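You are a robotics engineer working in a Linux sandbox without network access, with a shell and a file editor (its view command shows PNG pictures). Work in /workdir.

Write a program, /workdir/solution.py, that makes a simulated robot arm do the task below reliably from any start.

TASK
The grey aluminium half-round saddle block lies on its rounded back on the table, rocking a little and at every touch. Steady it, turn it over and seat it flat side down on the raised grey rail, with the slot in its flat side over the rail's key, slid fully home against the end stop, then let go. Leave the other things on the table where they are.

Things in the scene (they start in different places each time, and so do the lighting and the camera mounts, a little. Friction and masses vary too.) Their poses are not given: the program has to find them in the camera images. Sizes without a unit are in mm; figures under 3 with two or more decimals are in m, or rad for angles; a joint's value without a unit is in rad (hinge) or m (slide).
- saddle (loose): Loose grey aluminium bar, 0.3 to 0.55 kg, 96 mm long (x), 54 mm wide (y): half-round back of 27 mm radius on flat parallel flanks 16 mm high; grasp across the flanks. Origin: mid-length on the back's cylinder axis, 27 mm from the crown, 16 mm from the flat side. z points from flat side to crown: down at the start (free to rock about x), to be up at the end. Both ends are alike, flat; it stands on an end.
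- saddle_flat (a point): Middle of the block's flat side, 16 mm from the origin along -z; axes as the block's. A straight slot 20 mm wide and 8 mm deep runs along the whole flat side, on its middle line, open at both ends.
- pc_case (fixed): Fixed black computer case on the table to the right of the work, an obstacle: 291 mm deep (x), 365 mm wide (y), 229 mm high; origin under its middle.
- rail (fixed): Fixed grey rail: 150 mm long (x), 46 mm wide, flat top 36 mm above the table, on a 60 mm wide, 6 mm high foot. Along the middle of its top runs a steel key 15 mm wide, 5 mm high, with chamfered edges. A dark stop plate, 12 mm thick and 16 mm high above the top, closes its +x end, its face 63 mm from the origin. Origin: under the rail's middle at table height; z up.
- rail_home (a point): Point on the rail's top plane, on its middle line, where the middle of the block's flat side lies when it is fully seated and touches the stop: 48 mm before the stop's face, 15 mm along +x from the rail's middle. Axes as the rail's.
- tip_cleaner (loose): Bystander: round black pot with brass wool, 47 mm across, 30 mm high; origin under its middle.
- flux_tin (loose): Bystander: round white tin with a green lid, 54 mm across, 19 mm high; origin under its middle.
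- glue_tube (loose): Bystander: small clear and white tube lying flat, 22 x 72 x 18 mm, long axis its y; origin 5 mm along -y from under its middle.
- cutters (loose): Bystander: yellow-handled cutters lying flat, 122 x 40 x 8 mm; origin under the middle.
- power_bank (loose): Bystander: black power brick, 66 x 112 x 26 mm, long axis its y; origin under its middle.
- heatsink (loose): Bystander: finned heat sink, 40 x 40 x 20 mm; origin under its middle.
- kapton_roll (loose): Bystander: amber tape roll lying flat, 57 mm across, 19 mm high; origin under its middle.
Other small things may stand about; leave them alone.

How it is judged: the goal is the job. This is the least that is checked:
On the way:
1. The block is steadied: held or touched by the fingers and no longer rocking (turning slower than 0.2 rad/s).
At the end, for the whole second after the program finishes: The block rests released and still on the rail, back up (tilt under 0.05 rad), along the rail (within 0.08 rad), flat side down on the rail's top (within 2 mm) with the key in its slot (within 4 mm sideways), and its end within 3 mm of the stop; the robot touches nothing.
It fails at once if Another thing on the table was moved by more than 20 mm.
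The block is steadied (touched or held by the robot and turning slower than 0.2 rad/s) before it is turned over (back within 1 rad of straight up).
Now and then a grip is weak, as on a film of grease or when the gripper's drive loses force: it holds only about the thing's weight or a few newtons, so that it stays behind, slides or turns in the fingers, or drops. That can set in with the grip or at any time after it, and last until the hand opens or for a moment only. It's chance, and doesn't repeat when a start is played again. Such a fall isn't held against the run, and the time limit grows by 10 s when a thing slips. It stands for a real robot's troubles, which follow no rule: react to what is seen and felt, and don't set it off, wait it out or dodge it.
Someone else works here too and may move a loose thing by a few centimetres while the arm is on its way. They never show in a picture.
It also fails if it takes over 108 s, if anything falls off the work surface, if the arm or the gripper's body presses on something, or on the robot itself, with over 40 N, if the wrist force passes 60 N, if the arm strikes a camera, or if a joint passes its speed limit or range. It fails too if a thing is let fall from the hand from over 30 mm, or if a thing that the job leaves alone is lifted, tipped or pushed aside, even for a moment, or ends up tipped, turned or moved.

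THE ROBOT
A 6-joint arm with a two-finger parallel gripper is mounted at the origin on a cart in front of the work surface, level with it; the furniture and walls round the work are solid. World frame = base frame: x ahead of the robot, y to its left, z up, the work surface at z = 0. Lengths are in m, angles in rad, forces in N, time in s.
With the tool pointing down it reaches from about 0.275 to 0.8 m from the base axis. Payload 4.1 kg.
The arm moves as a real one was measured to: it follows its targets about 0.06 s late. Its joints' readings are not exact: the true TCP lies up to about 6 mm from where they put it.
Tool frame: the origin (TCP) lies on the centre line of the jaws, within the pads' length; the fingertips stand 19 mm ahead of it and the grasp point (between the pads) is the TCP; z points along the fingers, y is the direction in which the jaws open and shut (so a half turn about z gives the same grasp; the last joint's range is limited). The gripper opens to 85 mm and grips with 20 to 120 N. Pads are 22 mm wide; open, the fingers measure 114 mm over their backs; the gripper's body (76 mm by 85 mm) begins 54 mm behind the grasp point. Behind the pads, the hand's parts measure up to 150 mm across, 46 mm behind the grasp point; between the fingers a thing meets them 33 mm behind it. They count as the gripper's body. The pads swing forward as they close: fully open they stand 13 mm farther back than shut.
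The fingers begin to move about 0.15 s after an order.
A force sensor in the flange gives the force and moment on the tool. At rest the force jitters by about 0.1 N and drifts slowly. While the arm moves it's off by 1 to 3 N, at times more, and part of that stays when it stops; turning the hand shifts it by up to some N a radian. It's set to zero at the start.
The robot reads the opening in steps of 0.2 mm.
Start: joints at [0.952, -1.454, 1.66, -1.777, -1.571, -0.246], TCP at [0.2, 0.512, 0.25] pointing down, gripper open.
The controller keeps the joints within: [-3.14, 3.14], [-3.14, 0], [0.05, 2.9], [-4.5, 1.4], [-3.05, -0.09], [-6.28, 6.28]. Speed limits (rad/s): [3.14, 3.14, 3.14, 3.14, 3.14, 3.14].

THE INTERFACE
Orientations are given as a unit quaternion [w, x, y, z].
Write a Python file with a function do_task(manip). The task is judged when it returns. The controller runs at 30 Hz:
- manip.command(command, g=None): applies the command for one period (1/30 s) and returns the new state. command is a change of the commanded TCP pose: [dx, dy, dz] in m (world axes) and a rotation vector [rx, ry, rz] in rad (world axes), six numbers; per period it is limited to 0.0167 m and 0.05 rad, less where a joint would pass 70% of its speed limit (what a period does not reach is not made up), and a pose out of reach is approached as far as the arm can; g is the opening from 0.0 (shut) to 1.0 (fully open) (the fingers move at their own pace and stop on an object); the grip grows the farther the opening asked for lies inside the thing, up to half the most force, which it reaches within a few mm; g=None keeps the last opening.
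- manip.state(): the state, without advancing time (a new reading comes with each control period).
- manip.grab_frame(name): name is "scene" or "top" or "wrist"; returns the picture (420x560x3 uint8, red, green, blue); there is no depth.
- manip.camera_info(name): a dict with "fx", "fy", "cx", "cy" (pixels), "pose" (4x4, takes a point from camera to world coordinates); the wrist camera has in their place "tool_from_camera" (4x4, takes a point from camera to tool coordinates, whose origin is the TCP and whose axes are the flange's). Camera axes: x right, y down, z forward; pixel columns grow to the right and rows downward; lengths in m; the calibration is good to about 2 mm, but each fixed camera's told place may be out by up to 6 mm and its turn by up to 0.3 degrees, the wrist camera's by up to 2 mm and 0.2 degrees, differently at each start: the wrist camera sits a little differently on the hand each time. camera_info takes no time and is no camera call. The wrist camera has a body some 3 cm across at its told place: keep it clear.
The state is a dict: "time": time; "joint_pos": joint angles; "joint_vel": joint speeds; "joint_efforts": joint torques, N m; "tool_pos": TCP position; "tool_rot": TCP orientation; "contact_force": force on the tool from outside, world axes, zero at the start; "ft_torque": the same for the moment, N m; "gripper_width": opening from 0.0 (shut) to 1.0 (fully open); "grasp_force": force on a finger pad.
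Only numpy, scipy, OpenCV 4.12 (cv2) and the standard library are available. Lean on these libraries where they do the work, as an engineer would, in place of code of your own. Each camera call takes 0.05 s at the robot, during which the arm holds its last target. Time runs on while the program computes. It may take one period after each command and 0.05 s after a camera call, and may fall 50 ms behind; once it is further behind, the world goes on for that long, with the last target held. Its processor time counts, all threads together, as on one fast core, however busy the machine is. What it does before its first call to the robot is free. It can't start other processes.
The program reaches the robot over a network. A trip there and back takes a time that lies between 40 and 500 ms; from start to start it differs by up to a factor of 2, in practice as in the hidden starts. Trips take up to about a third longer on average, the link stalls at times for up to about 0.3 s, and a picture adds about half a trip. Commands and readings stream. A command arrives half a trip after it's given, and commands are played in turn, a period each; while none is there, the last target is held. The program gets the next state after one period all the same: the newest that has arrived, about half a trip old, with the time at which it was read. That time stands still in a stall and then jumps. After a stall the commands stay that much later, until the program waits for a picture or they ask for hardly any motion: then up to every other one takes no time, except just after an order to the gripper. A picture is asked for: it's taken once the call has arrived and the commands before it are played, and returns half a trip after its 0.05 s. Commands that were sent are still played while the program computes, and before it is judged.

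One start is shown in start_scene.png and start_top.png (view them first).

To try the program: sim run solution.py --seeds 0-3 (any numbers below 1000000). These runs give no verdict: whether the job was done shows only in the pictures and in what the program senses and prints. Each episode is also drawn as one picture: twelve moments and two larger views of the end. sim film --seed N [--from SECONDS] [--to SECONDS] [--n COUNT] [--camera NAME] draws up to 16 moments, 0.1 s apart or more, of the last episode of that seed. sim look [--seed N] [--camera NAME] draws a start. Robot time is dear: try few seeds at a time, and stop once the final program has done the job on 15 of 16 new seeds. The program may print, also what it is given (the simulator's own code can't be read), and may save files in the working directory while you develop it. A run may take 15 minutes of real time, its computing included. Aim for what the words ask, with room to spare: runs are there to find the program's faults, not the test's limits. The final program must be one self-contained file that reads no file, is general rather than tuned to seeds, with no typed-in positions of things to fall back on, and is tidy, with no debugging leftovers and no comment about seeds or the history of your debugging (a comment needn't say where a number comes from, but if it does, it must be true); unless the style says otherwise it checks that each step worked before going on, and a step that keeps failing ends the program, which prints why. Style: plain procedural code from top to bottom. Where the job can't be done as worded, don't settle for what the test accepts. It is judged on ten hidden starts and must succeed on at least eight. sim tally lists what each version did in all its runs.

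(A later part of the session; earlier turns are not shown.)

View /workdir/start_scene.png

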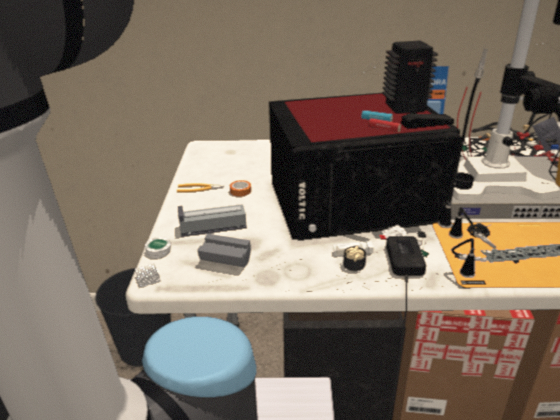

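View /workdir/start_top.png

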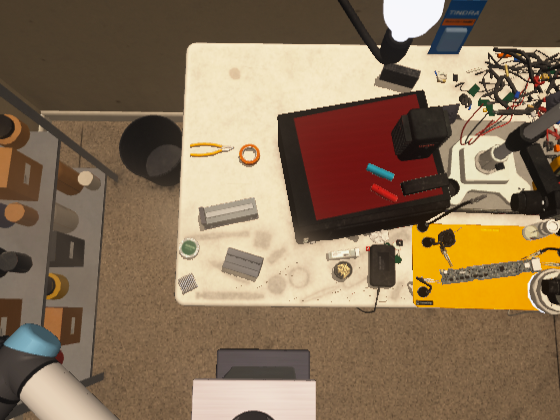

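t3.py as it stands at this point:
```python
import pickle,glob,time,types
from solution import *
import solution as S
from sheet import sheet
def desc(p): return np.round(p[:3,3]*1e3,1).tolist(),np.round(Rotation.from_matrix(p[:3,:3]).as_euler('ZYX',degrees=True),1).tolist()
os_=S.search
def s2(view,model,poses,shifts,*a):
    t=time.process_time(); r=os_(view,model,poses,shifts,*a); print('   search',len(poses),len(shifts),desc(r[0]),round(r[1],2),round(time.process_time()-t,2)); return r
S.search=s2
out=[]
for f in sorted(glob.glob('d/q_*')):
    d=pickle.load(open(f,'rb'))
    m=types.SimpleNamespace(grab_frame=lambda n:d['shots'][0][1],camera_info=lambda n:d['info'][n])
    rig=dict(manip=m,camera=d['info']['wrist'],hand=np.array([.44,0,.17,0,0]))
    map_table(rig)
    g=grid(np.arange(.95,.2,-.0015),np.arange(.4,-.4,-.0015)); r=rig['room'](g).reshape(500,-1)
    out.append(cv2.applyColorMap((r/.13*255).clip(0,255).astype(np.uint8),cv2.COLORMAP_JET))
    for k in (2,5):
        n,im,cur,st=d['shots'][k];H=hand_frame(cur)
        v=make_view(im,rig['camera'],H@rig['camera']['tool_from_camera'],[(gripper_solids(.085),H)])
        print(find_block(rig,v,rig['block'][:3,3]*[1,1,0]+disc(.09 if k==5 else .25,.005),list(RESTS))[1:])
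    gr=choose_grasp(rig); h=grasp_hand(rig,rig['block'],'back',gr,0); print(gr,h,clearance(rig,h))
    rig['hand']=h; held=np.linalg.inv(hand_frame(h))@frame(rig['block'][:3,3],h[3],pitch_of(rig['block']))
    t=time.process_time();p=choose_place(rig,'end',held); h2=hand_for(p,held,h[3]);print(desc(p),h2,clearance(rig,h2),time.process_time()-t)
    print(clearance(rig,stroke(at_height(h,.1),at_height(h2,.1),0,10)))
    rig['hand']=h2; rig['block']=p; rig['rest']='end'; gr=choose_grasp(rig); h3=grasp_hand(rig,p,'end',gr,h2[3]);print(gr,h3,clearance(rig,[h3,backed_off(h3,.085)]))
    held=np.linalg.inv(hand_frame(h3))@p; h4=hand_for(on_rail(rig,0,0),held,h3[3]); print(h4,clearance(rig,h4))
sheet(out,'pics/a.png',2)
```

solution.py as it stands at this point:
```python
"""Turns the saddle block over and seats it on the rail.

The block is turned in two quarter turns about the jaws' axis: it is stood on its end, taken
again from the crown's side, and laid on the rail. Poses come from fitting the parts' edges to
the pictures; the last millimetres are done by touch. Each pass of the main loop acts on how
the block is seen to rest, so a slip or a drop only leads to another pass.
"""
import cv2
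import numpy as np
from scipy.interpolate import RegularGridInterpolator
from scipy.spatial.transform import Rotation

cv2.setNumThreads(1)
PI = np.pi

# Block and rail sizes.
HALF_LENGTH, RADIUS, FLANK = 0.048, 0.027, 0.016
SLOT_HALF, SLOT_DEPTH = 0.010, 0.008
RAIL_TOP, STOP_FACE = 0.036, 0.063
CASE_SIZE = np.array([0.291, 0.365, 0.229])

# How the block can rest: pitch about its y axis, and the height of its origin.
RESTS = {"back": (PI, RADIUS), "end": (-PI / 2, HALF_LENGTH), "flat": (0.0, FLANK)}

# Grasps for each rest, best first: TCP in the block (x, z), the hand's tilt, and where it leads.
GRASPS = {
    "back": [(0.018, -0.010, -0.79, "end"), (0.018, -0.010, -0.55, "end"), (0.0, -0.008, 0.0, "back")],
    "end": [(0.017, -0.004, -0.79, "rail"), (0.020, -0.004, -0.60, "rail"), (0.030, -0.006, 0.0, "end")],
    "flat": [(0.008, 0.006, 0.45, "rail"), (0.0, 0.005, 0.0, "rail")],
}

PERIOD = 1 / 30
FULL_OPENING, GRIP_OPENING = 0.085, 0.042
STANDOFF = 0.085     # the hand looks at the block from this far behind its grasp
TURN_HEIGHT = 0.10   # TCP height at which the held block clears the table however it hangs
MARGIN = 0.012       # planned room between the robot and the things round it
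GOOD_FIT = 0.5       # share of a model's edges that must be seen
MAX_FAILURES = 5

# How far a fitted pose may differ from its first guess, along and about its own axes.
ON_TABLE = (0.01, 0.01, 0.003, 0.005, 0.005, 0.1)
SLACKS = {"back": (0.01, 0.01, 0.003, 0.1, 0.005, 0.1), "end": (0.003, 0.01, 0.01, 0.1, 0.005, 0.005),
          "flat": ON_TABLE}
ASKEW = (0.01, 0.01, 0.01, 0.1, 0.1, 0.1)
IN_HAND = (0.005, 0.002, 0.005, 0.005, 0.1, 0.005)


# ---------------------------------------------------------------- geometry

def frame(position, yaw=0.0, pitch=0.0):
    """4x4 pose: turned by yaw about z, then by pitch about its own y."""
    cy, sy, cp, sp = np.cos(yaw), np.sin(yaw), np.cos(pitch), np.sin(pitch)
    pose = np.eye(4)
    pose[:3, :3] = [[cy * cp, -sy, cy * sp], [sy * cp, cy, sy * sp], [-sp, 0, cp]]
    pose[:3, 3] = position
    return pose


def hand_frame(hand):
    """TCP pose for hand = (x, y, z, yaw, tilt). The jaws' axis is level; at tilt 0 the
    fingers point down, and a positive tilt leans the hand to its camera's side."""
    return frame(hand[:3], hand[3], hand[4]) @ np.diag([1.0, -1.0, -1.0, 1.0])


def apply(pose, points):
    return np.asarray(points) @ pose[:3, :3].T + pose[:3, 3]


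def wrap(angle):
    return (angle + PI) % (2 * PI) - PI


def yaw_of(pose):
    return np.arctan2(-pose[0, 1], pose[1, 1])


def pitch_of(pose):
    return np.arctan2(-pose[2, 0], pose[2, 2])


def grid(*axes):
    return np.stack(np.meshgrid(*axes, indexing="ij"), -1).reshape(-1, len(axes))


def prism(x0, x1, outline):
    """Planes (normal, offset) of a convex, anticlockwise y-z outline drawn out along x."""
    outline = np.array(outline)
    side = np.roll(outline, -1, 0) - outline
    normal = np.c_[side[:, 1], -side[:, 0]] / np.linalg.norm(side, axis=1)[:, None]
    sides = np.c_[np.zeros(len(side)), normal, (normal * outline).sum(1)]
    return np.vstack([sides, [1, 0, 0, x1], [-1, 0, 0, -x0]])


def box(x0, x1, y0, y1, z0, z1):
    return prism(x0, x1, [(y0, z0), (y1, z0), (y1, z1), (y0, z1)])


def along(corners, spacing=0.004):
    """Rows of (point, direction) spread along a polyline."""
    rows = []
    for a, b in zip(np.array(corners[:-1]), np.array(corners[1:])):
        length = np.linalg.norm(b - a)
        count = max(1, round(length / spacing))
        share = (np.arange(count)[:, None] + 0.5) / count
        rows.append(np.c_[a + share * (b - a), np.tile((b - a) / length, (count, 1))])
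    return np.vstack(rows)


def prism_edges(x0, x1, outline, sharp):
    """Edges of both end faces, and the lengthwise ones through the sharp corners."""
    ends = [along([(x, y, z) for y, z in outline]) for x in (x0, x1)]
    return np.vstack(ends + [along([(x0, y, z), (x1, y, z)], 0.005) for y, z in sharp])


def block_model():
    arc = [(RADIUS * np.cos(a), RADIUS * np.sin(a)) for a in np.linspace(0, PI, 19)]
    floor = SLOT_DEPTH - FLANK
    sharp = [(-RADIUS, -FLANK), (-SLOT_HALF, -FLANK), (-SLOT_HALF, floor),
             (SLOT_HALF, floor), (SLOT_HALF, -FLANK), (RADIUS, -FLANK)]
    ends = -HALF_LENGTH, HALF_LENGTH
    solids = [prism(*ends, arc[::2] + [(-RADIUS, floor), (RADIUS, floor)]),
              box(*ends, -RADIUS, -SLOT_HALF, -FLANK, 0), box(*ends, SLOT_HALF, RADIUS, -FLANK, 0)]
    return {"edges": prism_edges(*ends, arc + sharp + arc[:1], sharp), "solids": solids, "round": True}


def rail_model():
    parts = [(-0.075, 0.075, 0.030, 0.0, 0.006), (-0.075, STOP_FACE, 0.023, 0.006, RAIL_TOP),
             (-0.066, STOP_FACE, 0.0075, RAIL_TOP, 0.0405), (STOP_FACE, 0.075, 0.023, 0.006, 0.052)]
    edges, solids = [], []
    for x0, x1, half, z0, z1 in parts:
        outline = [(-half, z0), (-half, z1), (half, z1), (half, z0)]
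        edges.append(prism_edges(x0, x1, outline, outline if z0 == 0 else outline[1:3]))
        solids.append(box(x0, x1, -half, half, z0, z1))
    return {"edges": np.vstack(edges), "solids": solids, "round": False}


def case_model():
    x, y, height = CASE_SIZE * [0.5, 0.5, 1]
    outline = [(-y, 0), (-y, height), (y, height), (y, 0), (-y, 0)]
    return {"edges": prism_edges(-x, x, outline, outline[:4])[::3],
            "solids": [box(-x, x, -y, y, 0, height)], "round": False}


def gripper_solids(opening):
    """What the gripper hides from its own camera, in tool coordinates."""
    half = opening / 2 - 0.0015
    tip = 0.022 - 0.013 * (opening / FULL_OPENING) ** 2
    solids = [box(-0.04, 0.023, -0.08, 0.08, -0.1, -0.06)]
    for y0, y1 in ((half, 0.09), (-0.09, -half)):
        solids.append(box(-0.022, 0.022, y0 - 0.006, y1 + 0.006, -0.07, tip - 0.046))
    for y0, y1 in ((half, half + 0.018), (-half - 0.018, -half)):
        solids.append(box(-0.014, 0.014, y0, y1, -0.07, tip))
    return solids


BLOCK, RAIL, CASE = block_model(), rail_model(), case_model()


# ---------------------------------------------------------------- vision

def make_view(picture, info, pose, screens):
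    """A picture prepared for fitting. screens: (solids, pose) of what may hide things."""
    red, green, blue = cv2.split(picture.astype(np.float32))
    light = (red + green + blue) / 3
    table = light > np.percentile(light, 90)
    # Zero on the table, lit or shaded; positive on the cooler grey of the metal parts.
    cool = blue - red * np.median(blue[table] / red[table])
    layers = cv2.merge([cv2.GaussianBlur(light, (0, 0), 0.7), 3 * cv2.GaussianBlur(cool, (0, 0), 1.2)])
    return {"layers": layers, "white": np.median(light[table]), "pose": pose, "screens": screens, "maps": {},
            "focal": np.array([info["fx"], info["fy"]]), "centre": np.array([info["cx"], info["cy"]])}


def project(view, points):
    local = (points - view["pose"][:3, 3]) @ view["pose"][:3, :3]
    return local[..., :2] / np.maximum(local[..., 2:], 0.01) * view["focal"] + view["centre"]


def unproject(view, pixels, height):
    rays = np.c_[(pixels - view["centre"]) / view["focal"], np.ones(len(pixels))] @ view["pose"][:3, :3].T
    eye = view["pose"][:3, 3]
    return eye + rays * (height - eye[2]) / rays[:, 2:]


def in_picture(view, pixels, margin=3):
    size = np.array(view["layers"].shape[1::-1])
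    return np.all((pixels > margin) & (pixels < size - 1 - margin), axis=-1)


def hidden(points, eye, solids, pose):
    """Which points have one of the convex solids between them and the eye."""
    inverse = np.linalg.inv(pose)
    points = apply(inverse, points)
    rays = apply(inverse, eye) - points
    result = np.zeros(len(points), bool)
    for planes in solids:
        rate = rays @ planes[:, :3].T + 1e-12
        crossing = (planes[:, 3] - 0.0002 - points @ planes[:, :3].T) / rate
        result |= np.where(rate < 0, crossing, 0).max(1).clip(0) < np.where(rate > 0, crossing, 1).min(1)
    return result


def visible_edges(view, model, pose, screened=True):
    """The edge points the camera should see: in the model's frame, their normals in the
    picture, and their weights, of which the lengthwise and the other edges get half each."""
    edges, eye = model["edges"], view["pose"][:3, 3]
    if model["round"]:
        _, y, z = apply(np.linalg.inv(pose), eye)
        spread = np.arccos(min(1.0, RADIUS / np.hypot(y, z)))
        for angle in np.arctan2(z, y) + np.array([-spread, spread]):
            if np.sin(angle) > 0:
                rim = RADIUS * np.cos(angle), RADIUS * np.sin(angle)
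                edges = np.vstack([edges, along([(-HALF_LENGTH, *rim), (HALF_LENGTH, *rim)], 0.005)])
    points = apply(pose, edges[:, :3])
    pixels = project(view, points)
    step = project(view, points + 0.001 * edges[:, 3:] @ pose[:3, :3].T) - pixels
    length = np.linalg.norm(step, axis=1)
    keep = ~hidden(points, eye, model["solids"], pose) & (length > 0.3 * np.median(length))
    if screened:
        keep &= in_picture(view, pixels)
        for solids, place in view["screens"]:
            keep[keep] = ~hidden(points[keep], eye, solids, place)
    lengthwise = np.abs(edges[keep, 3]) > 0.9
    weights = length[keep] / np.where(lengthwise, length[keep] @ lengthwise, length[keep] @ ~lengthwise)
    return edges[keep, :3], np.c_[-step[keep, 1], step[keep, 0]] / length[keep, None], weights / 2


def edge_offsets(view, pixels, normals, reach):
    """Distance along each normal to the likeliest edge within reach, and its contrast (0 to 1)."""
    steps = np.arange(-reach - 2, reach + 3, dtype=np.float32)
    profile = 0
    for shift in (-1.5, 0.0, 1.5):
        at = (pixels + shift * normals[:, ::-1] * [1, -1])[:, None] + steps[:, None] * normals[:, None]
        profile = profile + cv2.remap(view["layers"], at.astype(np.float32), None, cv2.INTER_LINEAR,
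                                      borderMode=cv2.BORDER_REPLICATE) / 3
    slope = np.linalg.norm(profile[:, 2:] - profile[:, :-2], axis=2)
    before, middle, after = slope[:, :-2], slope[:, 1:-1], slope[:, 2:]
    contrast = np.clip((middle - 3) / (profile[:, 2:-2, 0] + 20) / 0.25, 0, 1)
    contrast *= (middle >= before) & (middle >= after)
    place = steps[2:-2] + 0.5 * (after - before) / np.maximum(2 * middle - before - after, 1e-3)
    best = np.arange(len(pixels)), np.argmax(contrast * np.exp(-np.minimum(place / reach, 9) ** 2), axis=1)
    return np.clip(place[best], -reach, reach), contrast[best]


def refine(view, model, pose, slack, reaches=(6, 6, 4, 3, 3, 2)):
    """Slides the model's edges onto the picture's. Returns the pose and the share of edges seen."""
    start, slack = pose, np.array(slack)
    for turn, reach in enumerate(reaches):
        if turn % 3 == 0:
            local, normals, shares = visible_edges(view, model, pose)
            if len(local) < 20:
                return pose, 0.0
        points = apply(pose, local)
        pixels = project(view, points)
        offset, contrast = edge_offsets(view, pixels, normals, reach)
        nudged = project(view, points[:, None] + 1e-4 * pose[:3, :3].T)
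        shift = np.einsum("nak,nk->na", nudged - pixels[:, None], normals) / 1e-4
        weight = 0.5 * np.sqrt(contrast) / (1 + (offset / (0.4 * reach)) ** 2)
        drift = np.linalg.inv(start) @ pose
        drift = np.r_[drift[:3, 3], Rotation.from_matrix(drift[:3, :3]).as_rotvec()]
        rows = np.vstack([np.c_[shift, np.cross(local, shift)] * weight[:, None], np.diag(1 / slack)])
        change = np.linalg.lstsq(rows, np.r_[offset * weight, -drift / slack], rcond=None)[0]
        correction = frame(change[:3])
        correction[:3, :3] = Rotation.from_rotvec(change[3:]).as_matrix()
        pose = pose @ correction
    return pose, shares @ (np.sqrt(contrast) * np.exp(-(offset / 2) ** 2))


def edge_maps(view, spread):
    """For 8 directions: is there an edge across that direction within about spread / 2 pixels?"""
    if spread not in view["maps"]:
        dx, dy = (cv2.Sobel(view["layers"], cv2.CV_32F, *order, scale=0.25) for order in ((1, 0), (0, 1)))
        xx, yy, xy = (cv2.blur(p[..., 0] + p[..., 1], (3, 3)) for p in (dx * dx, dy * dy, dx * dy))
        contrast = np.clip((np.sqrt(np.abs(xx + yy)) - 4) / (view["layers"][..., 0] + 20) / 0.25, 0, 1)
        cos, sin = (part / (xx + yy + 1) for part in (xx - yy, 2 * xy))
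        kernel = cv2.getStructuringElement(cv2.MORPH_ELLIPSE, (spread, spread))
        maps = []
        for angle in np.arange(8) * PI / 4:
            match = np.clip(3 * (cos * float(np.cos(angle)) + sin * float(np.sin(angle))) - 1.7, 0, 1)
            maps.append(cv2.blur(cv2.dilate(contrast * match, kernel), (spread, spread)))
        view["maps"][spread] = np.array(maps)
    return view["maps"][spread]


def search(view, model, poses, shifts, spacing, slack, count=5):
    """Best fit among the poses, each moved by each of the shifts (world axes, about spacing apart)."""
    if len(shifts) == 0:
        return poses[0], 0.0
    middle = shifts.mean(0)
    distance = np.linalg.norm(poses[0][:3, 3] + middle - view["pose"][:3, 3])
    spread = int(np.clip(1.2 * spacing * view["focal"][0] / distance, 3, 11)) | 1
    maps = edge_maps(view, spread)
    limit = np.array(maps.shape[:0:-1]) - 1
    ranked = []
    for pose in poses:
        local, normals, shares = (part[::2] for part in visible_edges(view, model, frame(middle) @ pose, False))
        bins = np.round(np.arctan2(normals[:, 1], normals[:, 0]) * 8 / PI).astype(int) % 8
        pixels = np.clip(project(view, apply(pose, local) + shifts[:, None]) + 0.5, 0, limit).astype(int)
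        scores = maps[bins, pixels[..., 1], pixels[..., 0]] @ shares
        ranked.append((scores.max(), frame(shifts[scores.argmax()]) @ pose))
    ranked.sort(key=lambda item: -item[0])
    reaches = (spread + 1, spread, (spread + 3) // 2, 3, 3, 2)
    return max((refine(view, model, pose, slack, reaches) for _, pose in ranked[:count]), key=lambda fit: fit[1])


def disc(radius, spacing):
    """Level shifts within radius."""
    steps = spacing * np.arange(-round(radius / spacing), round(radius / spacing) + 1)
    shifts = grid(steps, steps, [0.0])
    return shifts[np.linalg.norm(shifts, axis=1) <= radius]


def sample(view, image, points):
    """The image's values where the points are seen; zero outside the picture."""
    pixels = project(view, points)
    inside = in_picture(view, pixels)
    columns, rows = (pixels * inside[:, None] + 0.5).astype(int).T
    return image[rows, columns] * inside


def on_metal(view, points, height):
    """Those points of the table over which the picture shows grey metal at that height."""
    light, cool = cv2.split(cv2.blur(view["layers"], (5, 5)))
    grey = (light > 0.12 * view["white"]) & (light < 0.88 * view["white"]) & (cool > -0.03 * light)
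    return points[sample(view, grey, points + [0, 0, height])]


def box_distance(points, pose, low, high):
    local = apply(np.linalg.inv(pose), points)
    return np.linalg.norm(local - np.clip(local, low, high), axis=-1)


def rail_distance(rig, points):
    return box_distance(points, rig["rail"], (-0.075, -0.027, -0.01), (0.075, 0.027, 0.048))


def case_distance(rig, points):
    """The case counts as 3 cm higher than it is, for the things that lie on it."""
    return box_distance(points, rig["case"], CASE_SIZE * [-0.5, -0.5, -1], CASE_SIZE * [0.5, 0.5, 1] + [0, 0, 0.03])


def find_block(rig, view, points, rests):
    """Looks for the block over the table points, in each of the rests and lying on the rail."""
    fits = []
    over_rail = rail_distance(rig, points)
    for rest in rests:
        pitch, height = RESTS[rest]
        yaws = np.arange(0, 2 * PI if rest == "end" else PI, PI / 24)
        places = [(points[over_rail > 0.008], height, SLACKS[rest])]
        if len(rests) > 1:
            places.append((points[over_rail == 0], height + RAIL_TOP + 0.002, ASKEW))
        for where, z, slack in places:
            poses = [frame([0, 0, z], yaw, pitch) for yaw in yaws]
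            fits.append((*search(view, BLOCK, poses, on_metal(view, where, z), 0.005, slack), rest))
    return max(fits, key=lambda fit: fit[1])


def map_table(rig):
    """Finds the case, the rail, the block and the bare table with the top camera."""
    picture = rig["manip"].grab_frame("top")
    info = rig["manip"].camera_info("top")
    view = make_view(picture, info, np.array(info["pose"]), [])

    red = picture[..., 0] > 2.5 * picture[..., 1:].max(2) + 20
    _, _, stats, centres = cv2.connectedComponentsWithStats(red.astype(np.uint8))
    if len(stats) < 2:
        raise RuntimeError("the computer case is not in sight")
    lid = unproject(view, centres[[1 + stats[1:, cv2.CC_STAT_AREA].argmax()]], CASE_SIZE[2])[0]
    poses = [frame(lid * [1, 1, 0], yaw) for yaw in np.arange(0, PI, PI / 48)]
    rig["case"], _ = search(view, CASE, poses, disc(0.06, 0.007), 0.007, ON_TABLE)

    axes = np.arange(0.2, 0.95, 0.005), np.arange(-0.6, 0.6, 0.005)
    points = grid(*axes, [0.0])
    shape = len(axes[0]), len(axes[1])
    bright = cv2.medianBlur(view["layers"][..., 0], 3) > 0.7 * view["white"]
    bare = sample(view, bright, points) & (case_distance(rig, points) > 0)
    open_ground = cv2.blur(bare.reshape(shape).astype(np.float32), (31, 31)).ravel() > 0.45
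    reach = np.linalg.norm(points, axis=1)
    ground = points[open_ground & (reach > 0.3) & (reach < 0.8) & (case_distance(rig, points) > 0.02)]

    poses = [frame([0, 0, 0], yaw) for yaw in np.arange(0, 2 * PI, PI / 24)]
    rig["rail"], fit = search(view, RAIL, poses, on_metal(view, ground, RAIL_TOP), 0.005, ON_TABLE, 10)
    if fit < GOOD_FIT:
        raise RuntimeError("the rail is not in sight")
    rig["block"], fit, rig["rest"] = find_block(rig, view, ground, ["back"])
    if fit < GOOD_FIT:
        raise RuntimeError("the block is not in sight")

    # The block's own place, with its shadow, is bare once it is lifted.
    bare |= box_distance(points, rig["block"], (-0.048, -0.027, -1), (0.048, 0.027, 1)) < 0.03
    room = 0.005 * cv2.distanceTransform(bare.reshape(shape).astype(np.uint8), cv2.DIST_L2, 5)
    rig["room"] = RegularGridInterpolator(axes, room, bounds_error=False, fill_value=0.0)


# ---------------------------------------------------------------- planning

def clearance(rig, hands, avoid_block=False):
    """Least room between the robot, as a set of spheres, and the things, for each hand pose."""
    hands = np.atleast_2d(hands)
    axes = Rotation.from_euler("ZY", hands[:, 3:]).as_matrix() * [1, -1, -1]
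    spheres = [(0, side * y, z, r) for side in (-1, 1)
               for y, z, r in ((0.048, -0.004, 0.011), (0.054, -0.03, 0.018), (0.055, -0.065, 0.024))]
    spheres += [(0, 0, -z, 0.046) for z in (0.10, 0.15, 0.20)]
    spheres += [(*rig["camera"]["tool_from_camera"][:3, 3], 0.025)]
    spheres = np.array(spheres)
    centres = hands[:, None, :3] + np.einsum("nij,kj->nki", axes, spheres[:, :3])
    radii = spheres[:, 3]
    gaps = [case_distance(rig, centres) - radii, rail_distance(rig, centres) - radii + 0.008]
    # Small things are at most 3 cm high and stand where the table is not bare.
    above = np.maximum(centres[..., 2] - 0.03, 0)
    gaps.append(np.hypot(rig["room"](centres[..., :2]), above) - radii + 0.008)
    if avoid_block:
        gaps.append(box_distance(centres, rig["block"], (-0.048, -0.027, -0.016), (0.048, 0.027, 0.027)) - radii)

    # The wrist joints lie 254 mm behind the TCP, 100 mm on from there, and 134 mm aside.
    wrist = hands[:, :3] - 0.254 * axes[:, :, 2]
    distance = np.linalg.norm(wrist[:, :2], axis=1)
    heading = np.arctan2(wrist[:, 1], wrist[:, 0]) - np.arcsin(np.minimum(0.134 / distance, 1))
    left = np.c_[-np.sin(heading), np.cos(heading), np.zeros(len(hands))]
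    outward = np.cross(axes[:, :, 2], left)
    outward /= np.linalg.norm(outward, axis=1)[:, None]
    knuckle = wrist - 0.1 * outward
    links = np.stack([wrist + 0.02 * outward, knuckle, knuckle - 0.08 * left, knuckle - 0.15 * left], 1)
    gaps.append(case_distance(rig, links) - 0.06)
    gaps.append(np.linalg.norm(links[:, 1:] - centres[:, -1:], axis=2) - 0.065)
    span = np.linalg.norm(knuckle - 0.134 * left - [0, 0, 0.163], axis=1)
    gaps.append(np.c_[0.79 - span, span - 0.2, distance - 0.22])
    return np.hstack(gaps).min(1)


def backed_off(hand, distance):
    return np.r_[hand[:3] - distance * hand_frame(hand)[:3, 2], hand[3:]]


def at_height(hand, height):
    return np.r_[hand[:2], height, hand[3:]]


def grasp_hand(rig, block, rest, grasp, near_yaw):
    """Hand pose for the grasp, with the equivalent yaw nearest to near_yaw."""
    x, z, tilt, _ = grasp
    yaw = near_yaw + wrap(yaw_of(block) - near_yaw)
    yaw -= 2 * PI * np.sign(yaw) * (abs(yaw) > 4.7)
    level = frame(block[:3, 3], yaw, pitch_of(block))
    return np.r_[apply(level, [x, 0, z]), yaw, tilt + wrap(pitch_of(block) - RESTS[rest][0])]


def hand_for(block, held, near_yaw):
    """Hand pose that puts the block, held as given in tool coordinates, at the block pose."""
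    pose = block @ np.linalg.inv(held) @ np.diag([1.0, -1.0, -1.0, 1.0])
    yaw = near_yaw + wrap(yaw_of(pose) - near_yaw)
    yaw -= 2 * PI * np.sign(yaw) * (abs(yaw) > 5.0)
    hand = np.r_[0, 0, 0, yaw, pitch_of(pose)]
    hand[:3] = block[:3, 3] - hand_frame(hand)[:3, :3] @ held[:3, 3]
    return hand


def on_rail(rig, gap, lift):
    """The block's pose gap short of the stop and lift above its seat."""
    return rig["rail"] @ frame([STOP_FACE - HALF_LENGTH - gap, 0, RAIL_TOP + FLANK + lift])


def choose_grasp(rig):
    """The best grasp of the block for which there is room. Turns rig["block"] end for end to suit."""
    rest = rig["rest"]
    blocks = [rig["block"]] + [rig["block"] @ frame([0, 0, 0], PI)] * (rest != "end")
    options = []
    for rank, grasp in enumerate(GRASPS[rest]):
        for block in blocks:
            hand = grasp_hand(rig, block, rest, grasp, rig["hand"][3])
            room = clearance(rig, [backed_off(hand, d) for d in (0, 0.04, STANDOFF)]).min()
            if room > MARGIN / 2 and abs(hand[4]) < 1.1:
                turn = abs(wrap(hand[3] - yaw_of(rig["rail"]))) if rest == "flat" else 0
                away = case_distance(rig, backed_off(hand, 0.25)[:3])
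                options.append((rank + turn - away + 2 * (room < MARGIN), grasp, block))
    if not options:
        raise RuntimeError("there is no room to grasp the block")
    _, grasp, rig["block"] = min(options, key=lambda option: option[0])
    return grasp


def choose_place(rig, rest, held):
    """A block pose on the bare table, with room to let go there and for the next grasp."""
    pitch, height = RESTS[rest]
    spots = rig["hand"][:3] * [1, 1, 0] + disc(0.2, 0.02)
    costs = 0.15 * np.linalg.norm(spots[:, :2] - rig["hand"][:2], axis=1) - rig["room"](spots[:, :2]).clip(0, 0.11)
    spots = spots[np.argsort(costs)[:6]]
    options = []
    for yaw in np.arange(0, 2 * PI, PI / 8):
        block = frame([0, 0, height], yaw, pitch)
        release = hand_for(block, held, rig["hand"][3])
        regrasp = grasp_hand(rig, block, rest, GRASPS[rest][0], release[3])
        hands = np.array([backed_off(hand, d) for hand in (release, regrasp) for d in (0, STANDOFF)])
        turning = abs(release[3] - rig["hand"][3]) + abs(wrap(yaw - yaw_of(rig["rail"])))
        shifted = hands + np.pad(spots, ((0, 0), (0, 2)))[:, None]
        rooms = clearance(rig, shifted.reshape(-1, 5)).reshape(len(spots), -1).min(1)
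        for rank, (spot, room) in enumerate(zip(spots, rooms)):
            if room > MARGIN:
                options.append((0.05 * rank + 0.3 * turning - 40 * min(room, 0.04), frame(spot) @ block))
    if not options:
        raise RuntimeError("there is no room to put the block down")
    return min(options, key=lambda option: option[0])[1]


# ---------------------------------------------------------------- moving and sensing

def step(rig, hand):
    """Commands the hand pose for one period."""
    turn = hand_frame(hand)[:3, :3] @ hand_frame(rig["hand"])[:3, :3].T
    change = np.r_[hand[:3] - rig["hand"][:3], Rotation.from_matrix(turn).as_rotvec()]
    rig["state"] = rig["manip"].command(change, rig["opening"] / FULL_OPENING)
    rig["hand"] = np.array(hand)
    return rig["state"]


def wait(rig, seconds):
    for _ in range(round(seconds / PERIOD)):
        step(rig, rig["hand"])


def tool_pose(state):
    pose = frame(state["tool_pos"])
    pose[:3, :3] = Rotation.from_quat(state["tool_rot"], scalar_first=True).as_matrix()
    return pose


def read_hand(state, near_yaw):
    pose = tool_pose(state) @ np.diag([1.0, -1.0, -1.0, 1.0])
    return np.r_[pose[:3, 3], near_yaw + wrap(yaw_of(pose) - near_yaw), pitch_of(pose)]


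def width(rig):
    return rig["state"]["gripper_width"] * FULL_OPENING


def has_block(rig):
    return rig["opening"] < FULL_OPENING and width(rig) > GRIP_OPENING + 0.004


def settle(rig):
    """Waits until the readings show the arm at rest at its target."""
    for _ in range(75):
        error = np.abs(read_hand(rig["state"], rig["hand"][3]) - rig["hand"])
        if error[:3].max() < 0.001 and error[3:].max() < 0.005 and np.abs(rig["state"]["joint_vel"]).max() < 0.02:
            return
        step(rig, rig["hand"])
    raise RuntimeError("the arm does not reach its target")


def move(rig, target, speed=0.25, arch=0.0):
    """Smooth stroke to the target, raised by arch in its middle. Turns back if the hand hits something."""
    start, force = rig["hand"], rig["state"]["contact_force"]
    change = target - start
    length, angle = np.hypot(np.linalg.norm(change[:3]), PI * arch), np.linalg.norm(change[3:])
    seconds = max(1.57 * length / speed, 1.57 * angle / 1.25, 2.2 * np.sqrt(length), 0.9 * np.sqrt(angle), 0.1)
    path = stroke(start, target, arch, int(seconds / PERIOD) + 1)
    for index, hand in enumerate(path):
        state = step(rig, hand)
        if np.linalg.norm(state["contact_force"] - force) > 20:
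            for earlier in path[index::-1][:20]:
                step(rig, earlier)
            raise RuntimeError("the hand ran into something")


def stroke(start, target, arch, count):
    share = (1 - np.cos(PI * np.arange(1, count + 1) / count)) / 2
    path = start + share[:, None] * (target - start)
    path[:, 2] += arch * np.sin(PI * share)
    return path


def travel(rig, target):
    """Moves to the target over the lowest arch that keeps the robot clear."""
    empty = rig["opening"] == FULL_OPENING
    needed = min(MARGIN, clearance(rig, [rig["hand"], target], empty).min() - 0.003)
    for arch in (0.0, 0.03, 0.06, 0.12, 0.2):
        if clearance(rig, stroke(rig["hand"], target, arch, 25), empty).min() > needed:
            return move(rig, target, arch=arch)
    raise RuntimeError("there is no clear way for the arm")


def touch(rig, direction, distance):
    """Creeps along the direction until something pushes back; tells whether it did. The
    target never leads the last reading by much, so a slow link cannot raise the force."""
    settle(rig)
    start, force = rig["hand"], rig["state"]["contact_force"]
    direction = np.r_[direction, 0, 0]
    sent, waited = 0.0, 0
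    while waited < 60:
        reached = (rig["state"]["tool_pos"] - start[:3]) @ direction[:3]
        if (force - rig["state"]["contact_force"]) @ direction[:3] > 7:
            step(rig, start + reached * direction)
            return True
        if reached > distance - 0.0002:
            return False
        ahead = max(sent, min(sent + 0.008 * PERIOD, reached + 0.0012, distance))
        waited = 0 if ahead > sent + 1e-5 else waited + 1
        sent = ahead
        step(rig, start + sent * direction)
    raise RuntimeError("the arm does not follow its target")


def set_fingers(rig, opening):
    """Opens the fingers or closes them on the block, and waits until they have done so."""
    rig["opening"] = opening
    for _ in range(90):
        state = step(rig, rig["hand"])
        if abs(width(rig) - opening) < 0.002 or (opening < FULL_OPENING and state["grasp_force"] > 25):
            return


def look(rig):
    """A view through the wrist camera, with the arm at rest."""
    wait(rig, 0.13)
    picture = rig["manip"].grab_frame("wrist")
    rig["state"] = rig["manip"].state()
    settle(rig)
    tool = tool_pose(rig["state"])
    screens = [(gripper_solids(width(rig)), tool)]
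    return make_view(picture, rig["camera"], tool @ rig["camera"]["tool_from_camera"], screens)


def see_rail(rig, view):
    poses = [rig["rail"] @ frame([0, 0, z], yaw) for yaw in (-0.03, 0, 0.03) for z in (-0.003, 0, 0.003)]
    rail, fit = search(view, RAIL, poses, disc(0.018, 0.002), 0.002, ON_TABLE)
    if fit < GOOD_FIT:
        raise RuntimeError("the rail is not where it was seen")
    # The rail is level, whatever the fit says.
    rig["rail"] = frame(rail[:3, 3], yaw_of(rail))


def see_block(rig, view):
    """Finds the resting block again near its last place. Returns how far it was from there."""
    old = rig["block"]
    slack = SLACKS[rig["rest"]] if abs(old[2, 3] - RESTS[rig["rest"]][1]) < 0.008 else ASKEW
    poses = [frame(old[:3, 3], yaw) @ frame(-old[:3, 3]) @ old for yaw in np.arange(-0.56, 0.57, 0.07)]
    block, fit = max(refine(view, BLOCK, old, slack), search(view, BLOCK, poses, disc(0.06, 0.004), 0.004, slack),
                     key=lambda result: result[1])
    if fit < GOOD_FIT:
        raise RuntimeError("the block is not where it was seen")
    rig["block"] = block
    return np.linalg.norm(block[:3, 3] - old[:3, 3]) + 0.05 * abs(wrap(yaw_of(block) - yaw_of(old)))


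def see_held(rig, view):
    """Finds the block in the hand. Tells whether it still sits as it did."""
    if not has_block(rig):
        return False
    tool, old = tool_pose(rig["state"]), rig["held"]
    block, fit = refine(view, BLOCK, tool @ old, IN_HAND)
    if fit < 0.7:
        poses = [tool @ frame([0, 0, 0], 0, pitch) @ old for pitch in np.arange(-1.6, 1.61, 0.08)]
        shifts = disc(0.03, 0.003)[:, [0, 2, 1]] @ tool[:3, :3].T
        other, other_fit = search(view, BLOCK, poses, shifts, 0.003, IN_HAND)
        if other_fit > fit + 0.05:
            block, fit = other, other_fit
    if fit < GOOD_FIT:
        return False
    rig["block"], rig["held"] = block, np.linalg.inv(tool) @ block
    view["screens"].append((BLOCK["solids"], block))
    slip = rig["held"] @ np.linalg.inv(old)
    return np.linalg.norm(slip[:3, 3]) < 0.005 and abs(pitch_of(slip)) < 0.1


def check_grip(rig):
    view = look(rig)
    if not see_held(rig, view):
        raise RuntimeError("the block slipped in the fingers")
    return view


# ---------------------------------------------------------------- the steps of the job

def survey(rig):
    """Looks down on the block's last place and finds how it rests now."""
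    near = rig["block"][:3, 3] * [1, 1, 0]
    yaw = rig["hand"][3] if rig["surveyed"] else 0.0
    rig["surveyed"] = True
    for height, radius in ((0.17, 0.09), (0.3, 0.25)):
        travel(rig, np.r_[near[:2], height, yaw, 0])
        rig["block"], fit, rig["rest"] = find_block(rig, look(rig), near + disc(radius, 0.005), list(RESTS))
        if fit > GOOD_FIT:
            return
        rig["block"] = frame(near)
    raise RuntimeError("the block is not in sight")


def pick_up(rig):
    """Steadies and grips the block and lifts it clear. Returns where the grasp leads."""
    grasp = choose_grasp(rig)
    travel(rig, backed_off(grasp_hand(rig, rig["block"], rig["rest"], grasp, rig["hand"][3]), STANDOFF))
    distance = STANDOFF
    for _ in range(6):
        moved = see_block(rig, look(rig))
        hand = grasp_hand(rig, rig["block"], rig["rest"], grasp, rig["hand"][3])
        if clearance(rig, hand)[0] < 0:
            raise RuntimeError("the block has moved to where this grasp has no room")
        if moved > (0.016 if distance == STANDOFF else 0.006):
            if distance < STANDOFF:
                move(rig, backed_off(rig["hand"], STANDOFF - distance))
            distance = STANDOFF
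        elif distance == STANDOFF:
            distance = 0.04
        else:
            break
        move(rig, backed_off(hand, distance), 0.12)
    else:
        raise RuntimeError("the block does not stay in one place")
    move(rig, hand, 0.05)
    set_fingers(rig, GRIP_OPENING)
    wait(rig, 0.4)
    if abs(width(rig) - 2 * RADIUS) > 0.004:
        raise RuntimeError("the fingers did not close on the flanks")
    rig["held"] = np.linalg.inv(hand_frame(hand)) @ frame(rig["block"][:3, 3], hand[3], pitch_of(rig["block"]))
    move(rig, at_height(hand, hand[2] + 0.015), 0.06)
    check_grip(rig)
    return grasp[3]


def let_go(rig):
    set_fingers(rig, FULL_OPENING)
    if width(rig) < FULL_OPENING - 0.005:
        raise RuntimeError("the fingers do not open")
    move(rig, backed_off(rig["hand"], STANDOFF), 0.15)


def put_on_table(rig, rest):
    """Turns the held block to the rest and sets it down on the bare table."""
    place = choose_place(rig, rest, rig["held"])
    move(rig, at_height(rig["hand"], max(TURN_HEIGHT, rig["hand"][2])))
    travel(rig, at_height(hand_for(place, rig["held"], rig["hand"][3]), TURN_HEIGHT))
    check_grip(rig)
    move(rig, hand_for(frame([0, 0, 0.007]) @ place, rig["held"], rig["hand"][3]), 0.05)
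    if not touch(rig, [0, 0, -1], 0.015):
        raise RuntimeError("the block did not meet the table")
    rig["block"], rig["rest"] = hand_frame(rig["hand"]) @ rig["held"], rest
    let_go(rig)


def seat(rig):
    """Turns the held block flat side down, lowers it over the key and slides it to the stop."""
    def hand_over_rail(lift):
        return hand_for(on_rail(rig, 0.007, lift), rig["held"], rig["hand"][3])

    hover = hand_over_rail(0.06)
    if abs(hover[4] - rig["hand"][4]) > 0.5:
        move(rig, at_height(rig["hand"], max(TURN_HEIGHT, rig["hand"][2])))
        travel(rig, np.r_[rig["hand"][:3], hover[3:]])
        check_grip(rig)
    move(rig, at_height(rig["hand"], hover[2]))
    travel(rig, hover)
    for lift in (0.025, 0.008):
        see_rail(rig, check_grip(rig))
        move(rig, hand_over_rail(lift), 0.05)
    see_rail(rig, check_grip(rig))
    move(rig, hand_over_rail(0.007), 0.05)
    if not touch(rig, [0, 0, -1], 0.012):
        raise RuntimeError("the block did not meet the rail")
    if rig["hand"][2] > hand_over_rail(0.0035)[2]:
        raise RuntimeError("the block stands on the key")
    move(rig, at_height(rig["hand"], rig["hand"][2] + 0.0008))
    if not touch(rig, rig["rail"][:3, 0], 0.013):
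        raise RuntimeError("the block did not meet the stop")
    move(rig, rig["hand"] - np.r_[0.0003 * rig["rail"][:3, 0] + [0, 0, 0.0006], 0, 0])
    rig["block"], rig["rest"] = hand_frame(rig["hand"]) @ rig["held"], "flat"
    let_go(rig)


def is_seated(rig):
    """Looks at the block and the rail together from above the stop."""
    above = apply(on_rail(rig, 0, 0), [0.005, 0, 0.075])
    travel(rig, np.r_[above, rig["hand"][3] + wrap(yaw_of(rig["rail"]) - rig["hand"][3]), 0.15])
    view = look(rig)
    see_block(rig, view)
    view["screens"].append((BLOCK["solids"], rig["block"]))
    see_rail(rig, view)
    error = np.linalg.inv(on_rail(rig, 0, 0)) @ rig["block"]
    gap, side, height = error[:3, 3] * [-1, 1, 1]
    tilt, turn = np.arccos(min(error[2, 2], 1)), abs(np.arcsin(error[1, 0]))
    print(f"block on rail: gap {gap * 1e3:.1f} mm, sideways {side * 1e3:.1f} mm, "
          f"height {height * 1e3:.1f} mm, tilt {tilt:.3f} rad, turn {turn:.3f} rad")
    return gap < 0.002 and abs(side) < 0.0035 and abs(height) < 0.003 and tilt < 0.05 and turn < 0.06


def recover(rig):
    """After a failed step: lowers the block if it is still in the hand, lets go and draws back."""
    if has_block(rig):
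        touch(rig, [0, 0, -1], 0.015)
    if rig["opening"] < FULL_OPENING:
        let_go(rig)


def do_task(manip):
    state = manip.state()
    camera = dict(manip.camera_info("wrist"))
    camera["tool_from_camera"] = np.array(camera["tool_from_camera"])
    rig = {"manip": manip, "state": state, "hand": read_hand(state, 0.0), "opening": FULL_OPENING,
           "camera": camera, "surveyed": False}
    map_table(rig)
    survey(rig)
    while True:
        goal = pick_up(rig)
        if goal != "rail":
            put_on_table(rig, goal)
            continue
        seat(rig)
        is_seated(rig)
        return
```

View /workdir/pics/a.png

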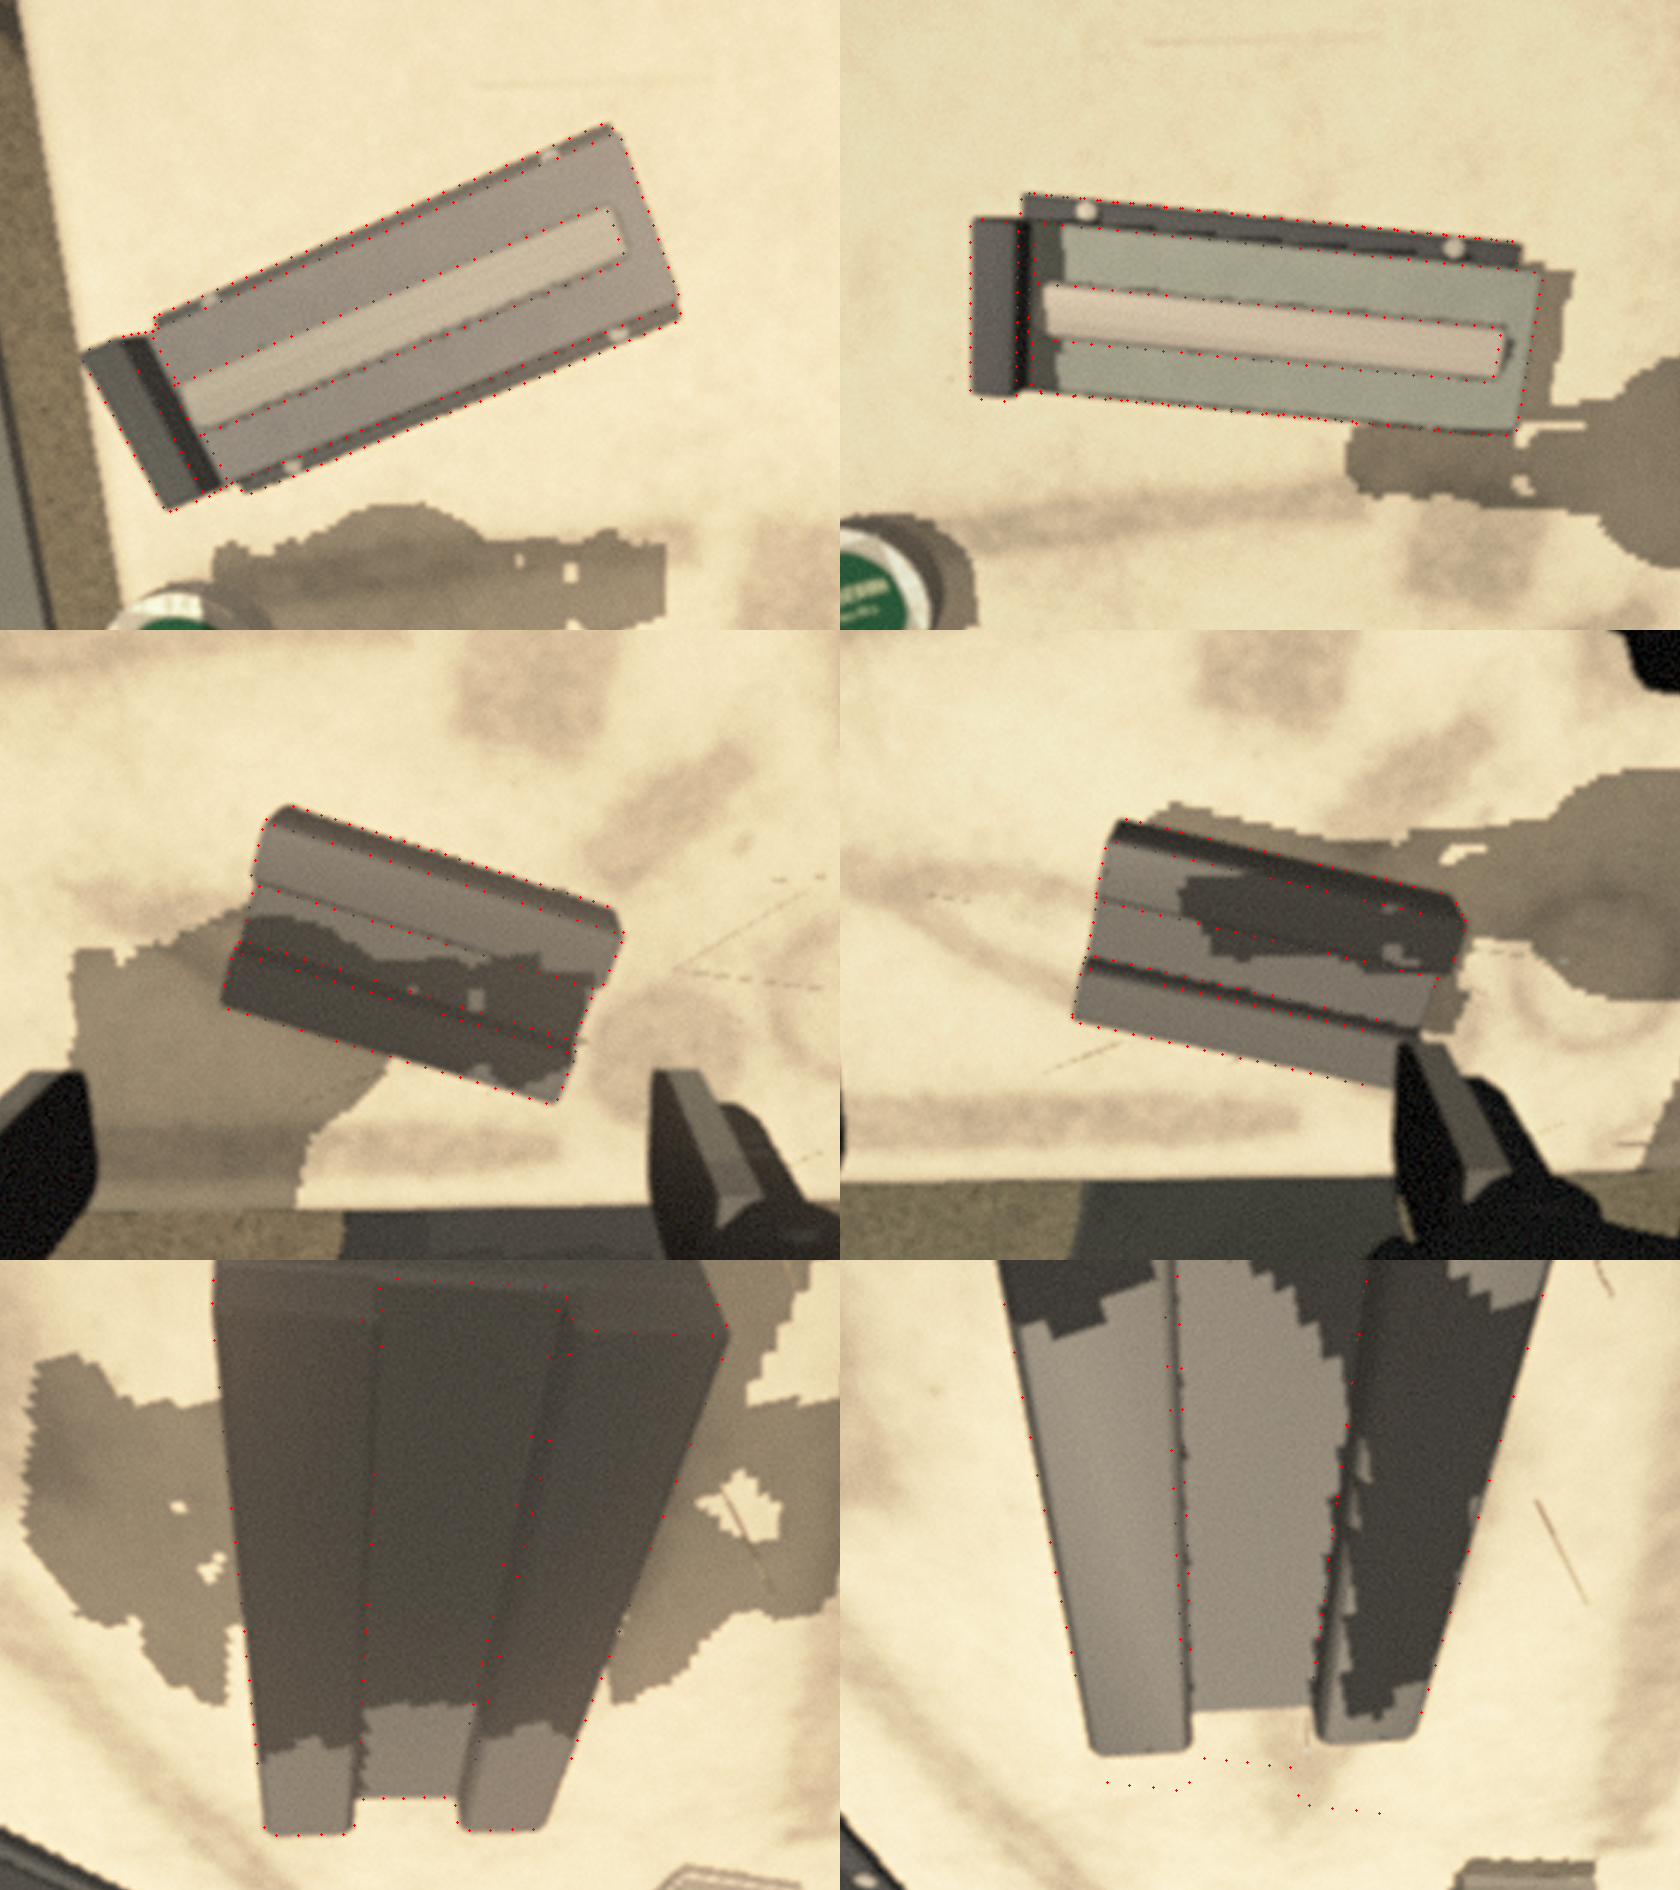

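```bash
cd /workdir; sed -i 's/(cool > -0.03 \* light)/(cool > -0.3 * light)/' solution.py
python3 - <<'E'
s=open('t3.py').read()
s=s.replace("    for k in (2,5):","""    im=d['shots'][0][1].copy(); v=make_view(im,d['info']['top'],d['info']['top']['pose'],[])
    for mm,pp in ((CASE,rig['case']),(RAIL,rig['rail']),(BLOCK,rig['block'])):
        for q in project(v,apply(pp,visible_edges(v,mm,pp)[0])): im[int(q[1]+.5),int(q[0]+.5)]=(0,255,0)
    out.append(cv2.resize(im[60:310,170:437],out[0].shape[1::-1],interpolation=cv2.INTER_NEAREST))
    for k in (2,5):""")
open('t3.py','w').write(s)
E
python3 t3.py
```

View /workdir/pics/a.png

```text
   search 48 233 ([668.8, -248.6, -0.3], [8.4, -0.0, -0.0]) 0.62 0.12
   search 48 1107 ([601.5, 113.5, -0.5], [110.4, -0.0, 0.0]) 0.9 0.93
   search 24 695 ([435.9, 25.2, 27.1], [-110.7, 0.0, 179.9]) 0.8 0.18
   search 24 2467 ([437.0, 22.7, 26.0], [-107.9, 0.2, -173.9]) 0.69 0.46
   search 24 241 ([597.9, 86.9, 65.8], [-68.7, -1.0, -172.1]) 0.46 0.07
   search 48 2459 ([487.7, 195.9, 48.2], [100.4, -90.0, -1.3]) 0.3 0.64
   search 48 189 ([590.4, 63.0, 89.9], [81.7, -87.1, -63.2]) 0.37 0.12
   search 24 2512 ([310.5, 30.3, 16.0], [91.3, -0.0, 0.0]) 0.68 0.25
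   search 24 271 ([602.1, 88.1, 45.3], [111.3, 0.3, -4.9]) 0.72 0.05
(np.float64(0.7185477976092606), 'flat')
   search 24 607 ([439.3, 22.1, 28.3], [-107.9, -0.2, 171.6]) 0.64 0.14
   search 24 0 ([0.0, 0.0, 65.0], [180.0, 0.0, 180.0]) 0.0 0.0
   search 48 622 ([410.4, 111.9, 48.3], [-174.8, -90.0, 78.3]) 0.2 0.2
   search 48 0 ([0.0, 0.0, 86.0], [0.0, -90.0, 0.0]) 0.0 0.0
   search 24 607 ([431.3, 25.5, 16.0], [77.5, 0.0, 0.0]) 0.48 0.08
   search 24 0 ([0.0, 0.0, 54.0], [0.0, 0.0, 0.0]) 0.0 0.0
(np.float64(0.6436345764815521), 'back')
(0.018, -0.01, -0.79, 'end') [ 0.44221822  0.04200264  0.03711367 -1.9322261  -0.78975861] [0.02849622]
([442.2, 42.0, 48.0], [-112.5, -90.0, 0.0]) [ 0.43839139  0.03276385  0.066      -1.96349541  0.78079633] [0.04034175] 0.012292952000000135
[0.03040456 0.03652721 0.04756795 0.06364645 0.08238862 0.06458745
 0.04846575 0.04635768 0.04175255 0.04032726]
(0.017, -0.004, -0.79, 'rail') [ 0.44068749  0.03830712  0.065      -1.96349541 -0.79      ] [0.02893059 0.031985  ]
[ 0.5903765   0.14352743  0.04745958 -4.35678744  0.78069525] [0.01819007]
   search 48 233 ([682.4, -259.1, -0.4], [10.7, -0.0, 0.0]) 0.7 0.12
   search 48 962 ([597.6, 55.0, 0.3], [83.5, 0.0, 0.0]) 0.82 0.46
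   search 24 556 ([439.6, -7.9, 27.0], [-104.3, 0.0, 179.7]) 0.8 0.09
   search 24 2051 ([429.0, -7.0, 27.5], [-103.7, 0.1, 172.5]) 0.75 0.41
   search 24 191 ([605.6, 85.5, 64.4], [174.9, 2.5, 179.7]) 0.56 0.06
   search 48 1914 ([443.1, 11.9, 48.2], [70.5, -90.0, 95.8]) 0.43 0.64
   search 48 158 ([575.4, 8.0, 85.7], [113.8, -85.4, -31.1]) 0.25 0.1
   search 24 2201 ([424.0, -6.2, 16.3], [77.1, 0.0, -0.0]) 0.72 0.22
   search 24 202 ([583.3, 69.9, 44.8], [85.1, -1.9, 2.7]) 0.71 0.04
(np.float64(0.7510571314672155), 'back')
   search 24 523 ([429.6, -7.4, 25.5], [-103.4, -0.1, -174.9]) 0.84 0.12
   search 24 0 ([0.0, 0.0, 65.0], [180.0, 0.0, 180.0]) 0.0 0.0
   search 48 549 ([385.6, -42.6, 47.8], [8.8, -90.0, -9.3]) 0.33 0.21
   search 48 0 ([0.0, 0.0, 86.0], [0.0, -90.0, 0.0]) 0.0 0.0
   search 24 543 ([424.8, -6.7, 17.4], [76.9, 0.0, -0.0]) 0.63 0.09
   search 24 0 ([0.0, 0.0, 54.0], [0.0, 0.0, 0.0]) 0.0 0.0
(np.float64(0.8403864684484271), 'back')
(0.018, -0.01, -0.79, 'end') [ 0.44407996  0.0095109   0.03704665 -1.81951804 -0.7898244 ] [0.01994211]
([444.1, 49.5, 48.0], [67.5, -90.0, 0.0]) [0.4479068  0.0587497  0.066      1.17809725 0.78079633] [0.05952532] 0.014886571999999987
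[0.02192593 0.03830212 0.08163068 0.08174509 0.075841   0.07879307
 0.08228235 0.09117971 0.08794539 0.08734408]
(0.017, -0.004, -0.79, 'rail') [ 0.4456107   0.05320642  0.065       1.17809725 -0.79      ] [0.05488041 0.04029185]
[0.60121748 0.08677711 0.04833701 1.45792904 0.78100969] [0.01818886]
/workdir/solution.py:353: UserWarning: Gimbal lock detected. Setting third angle to zero since it is not possible to uniquely determine all angles.
  fits.append((*search(view, BLOCK, poses, on_metal(view, where, z), 0.005, slack), rest))
<sys>:0: UserWarning: Gimbal lock detected. Setting third angle to zero since it is not possible to uniquely determine all angles.
```

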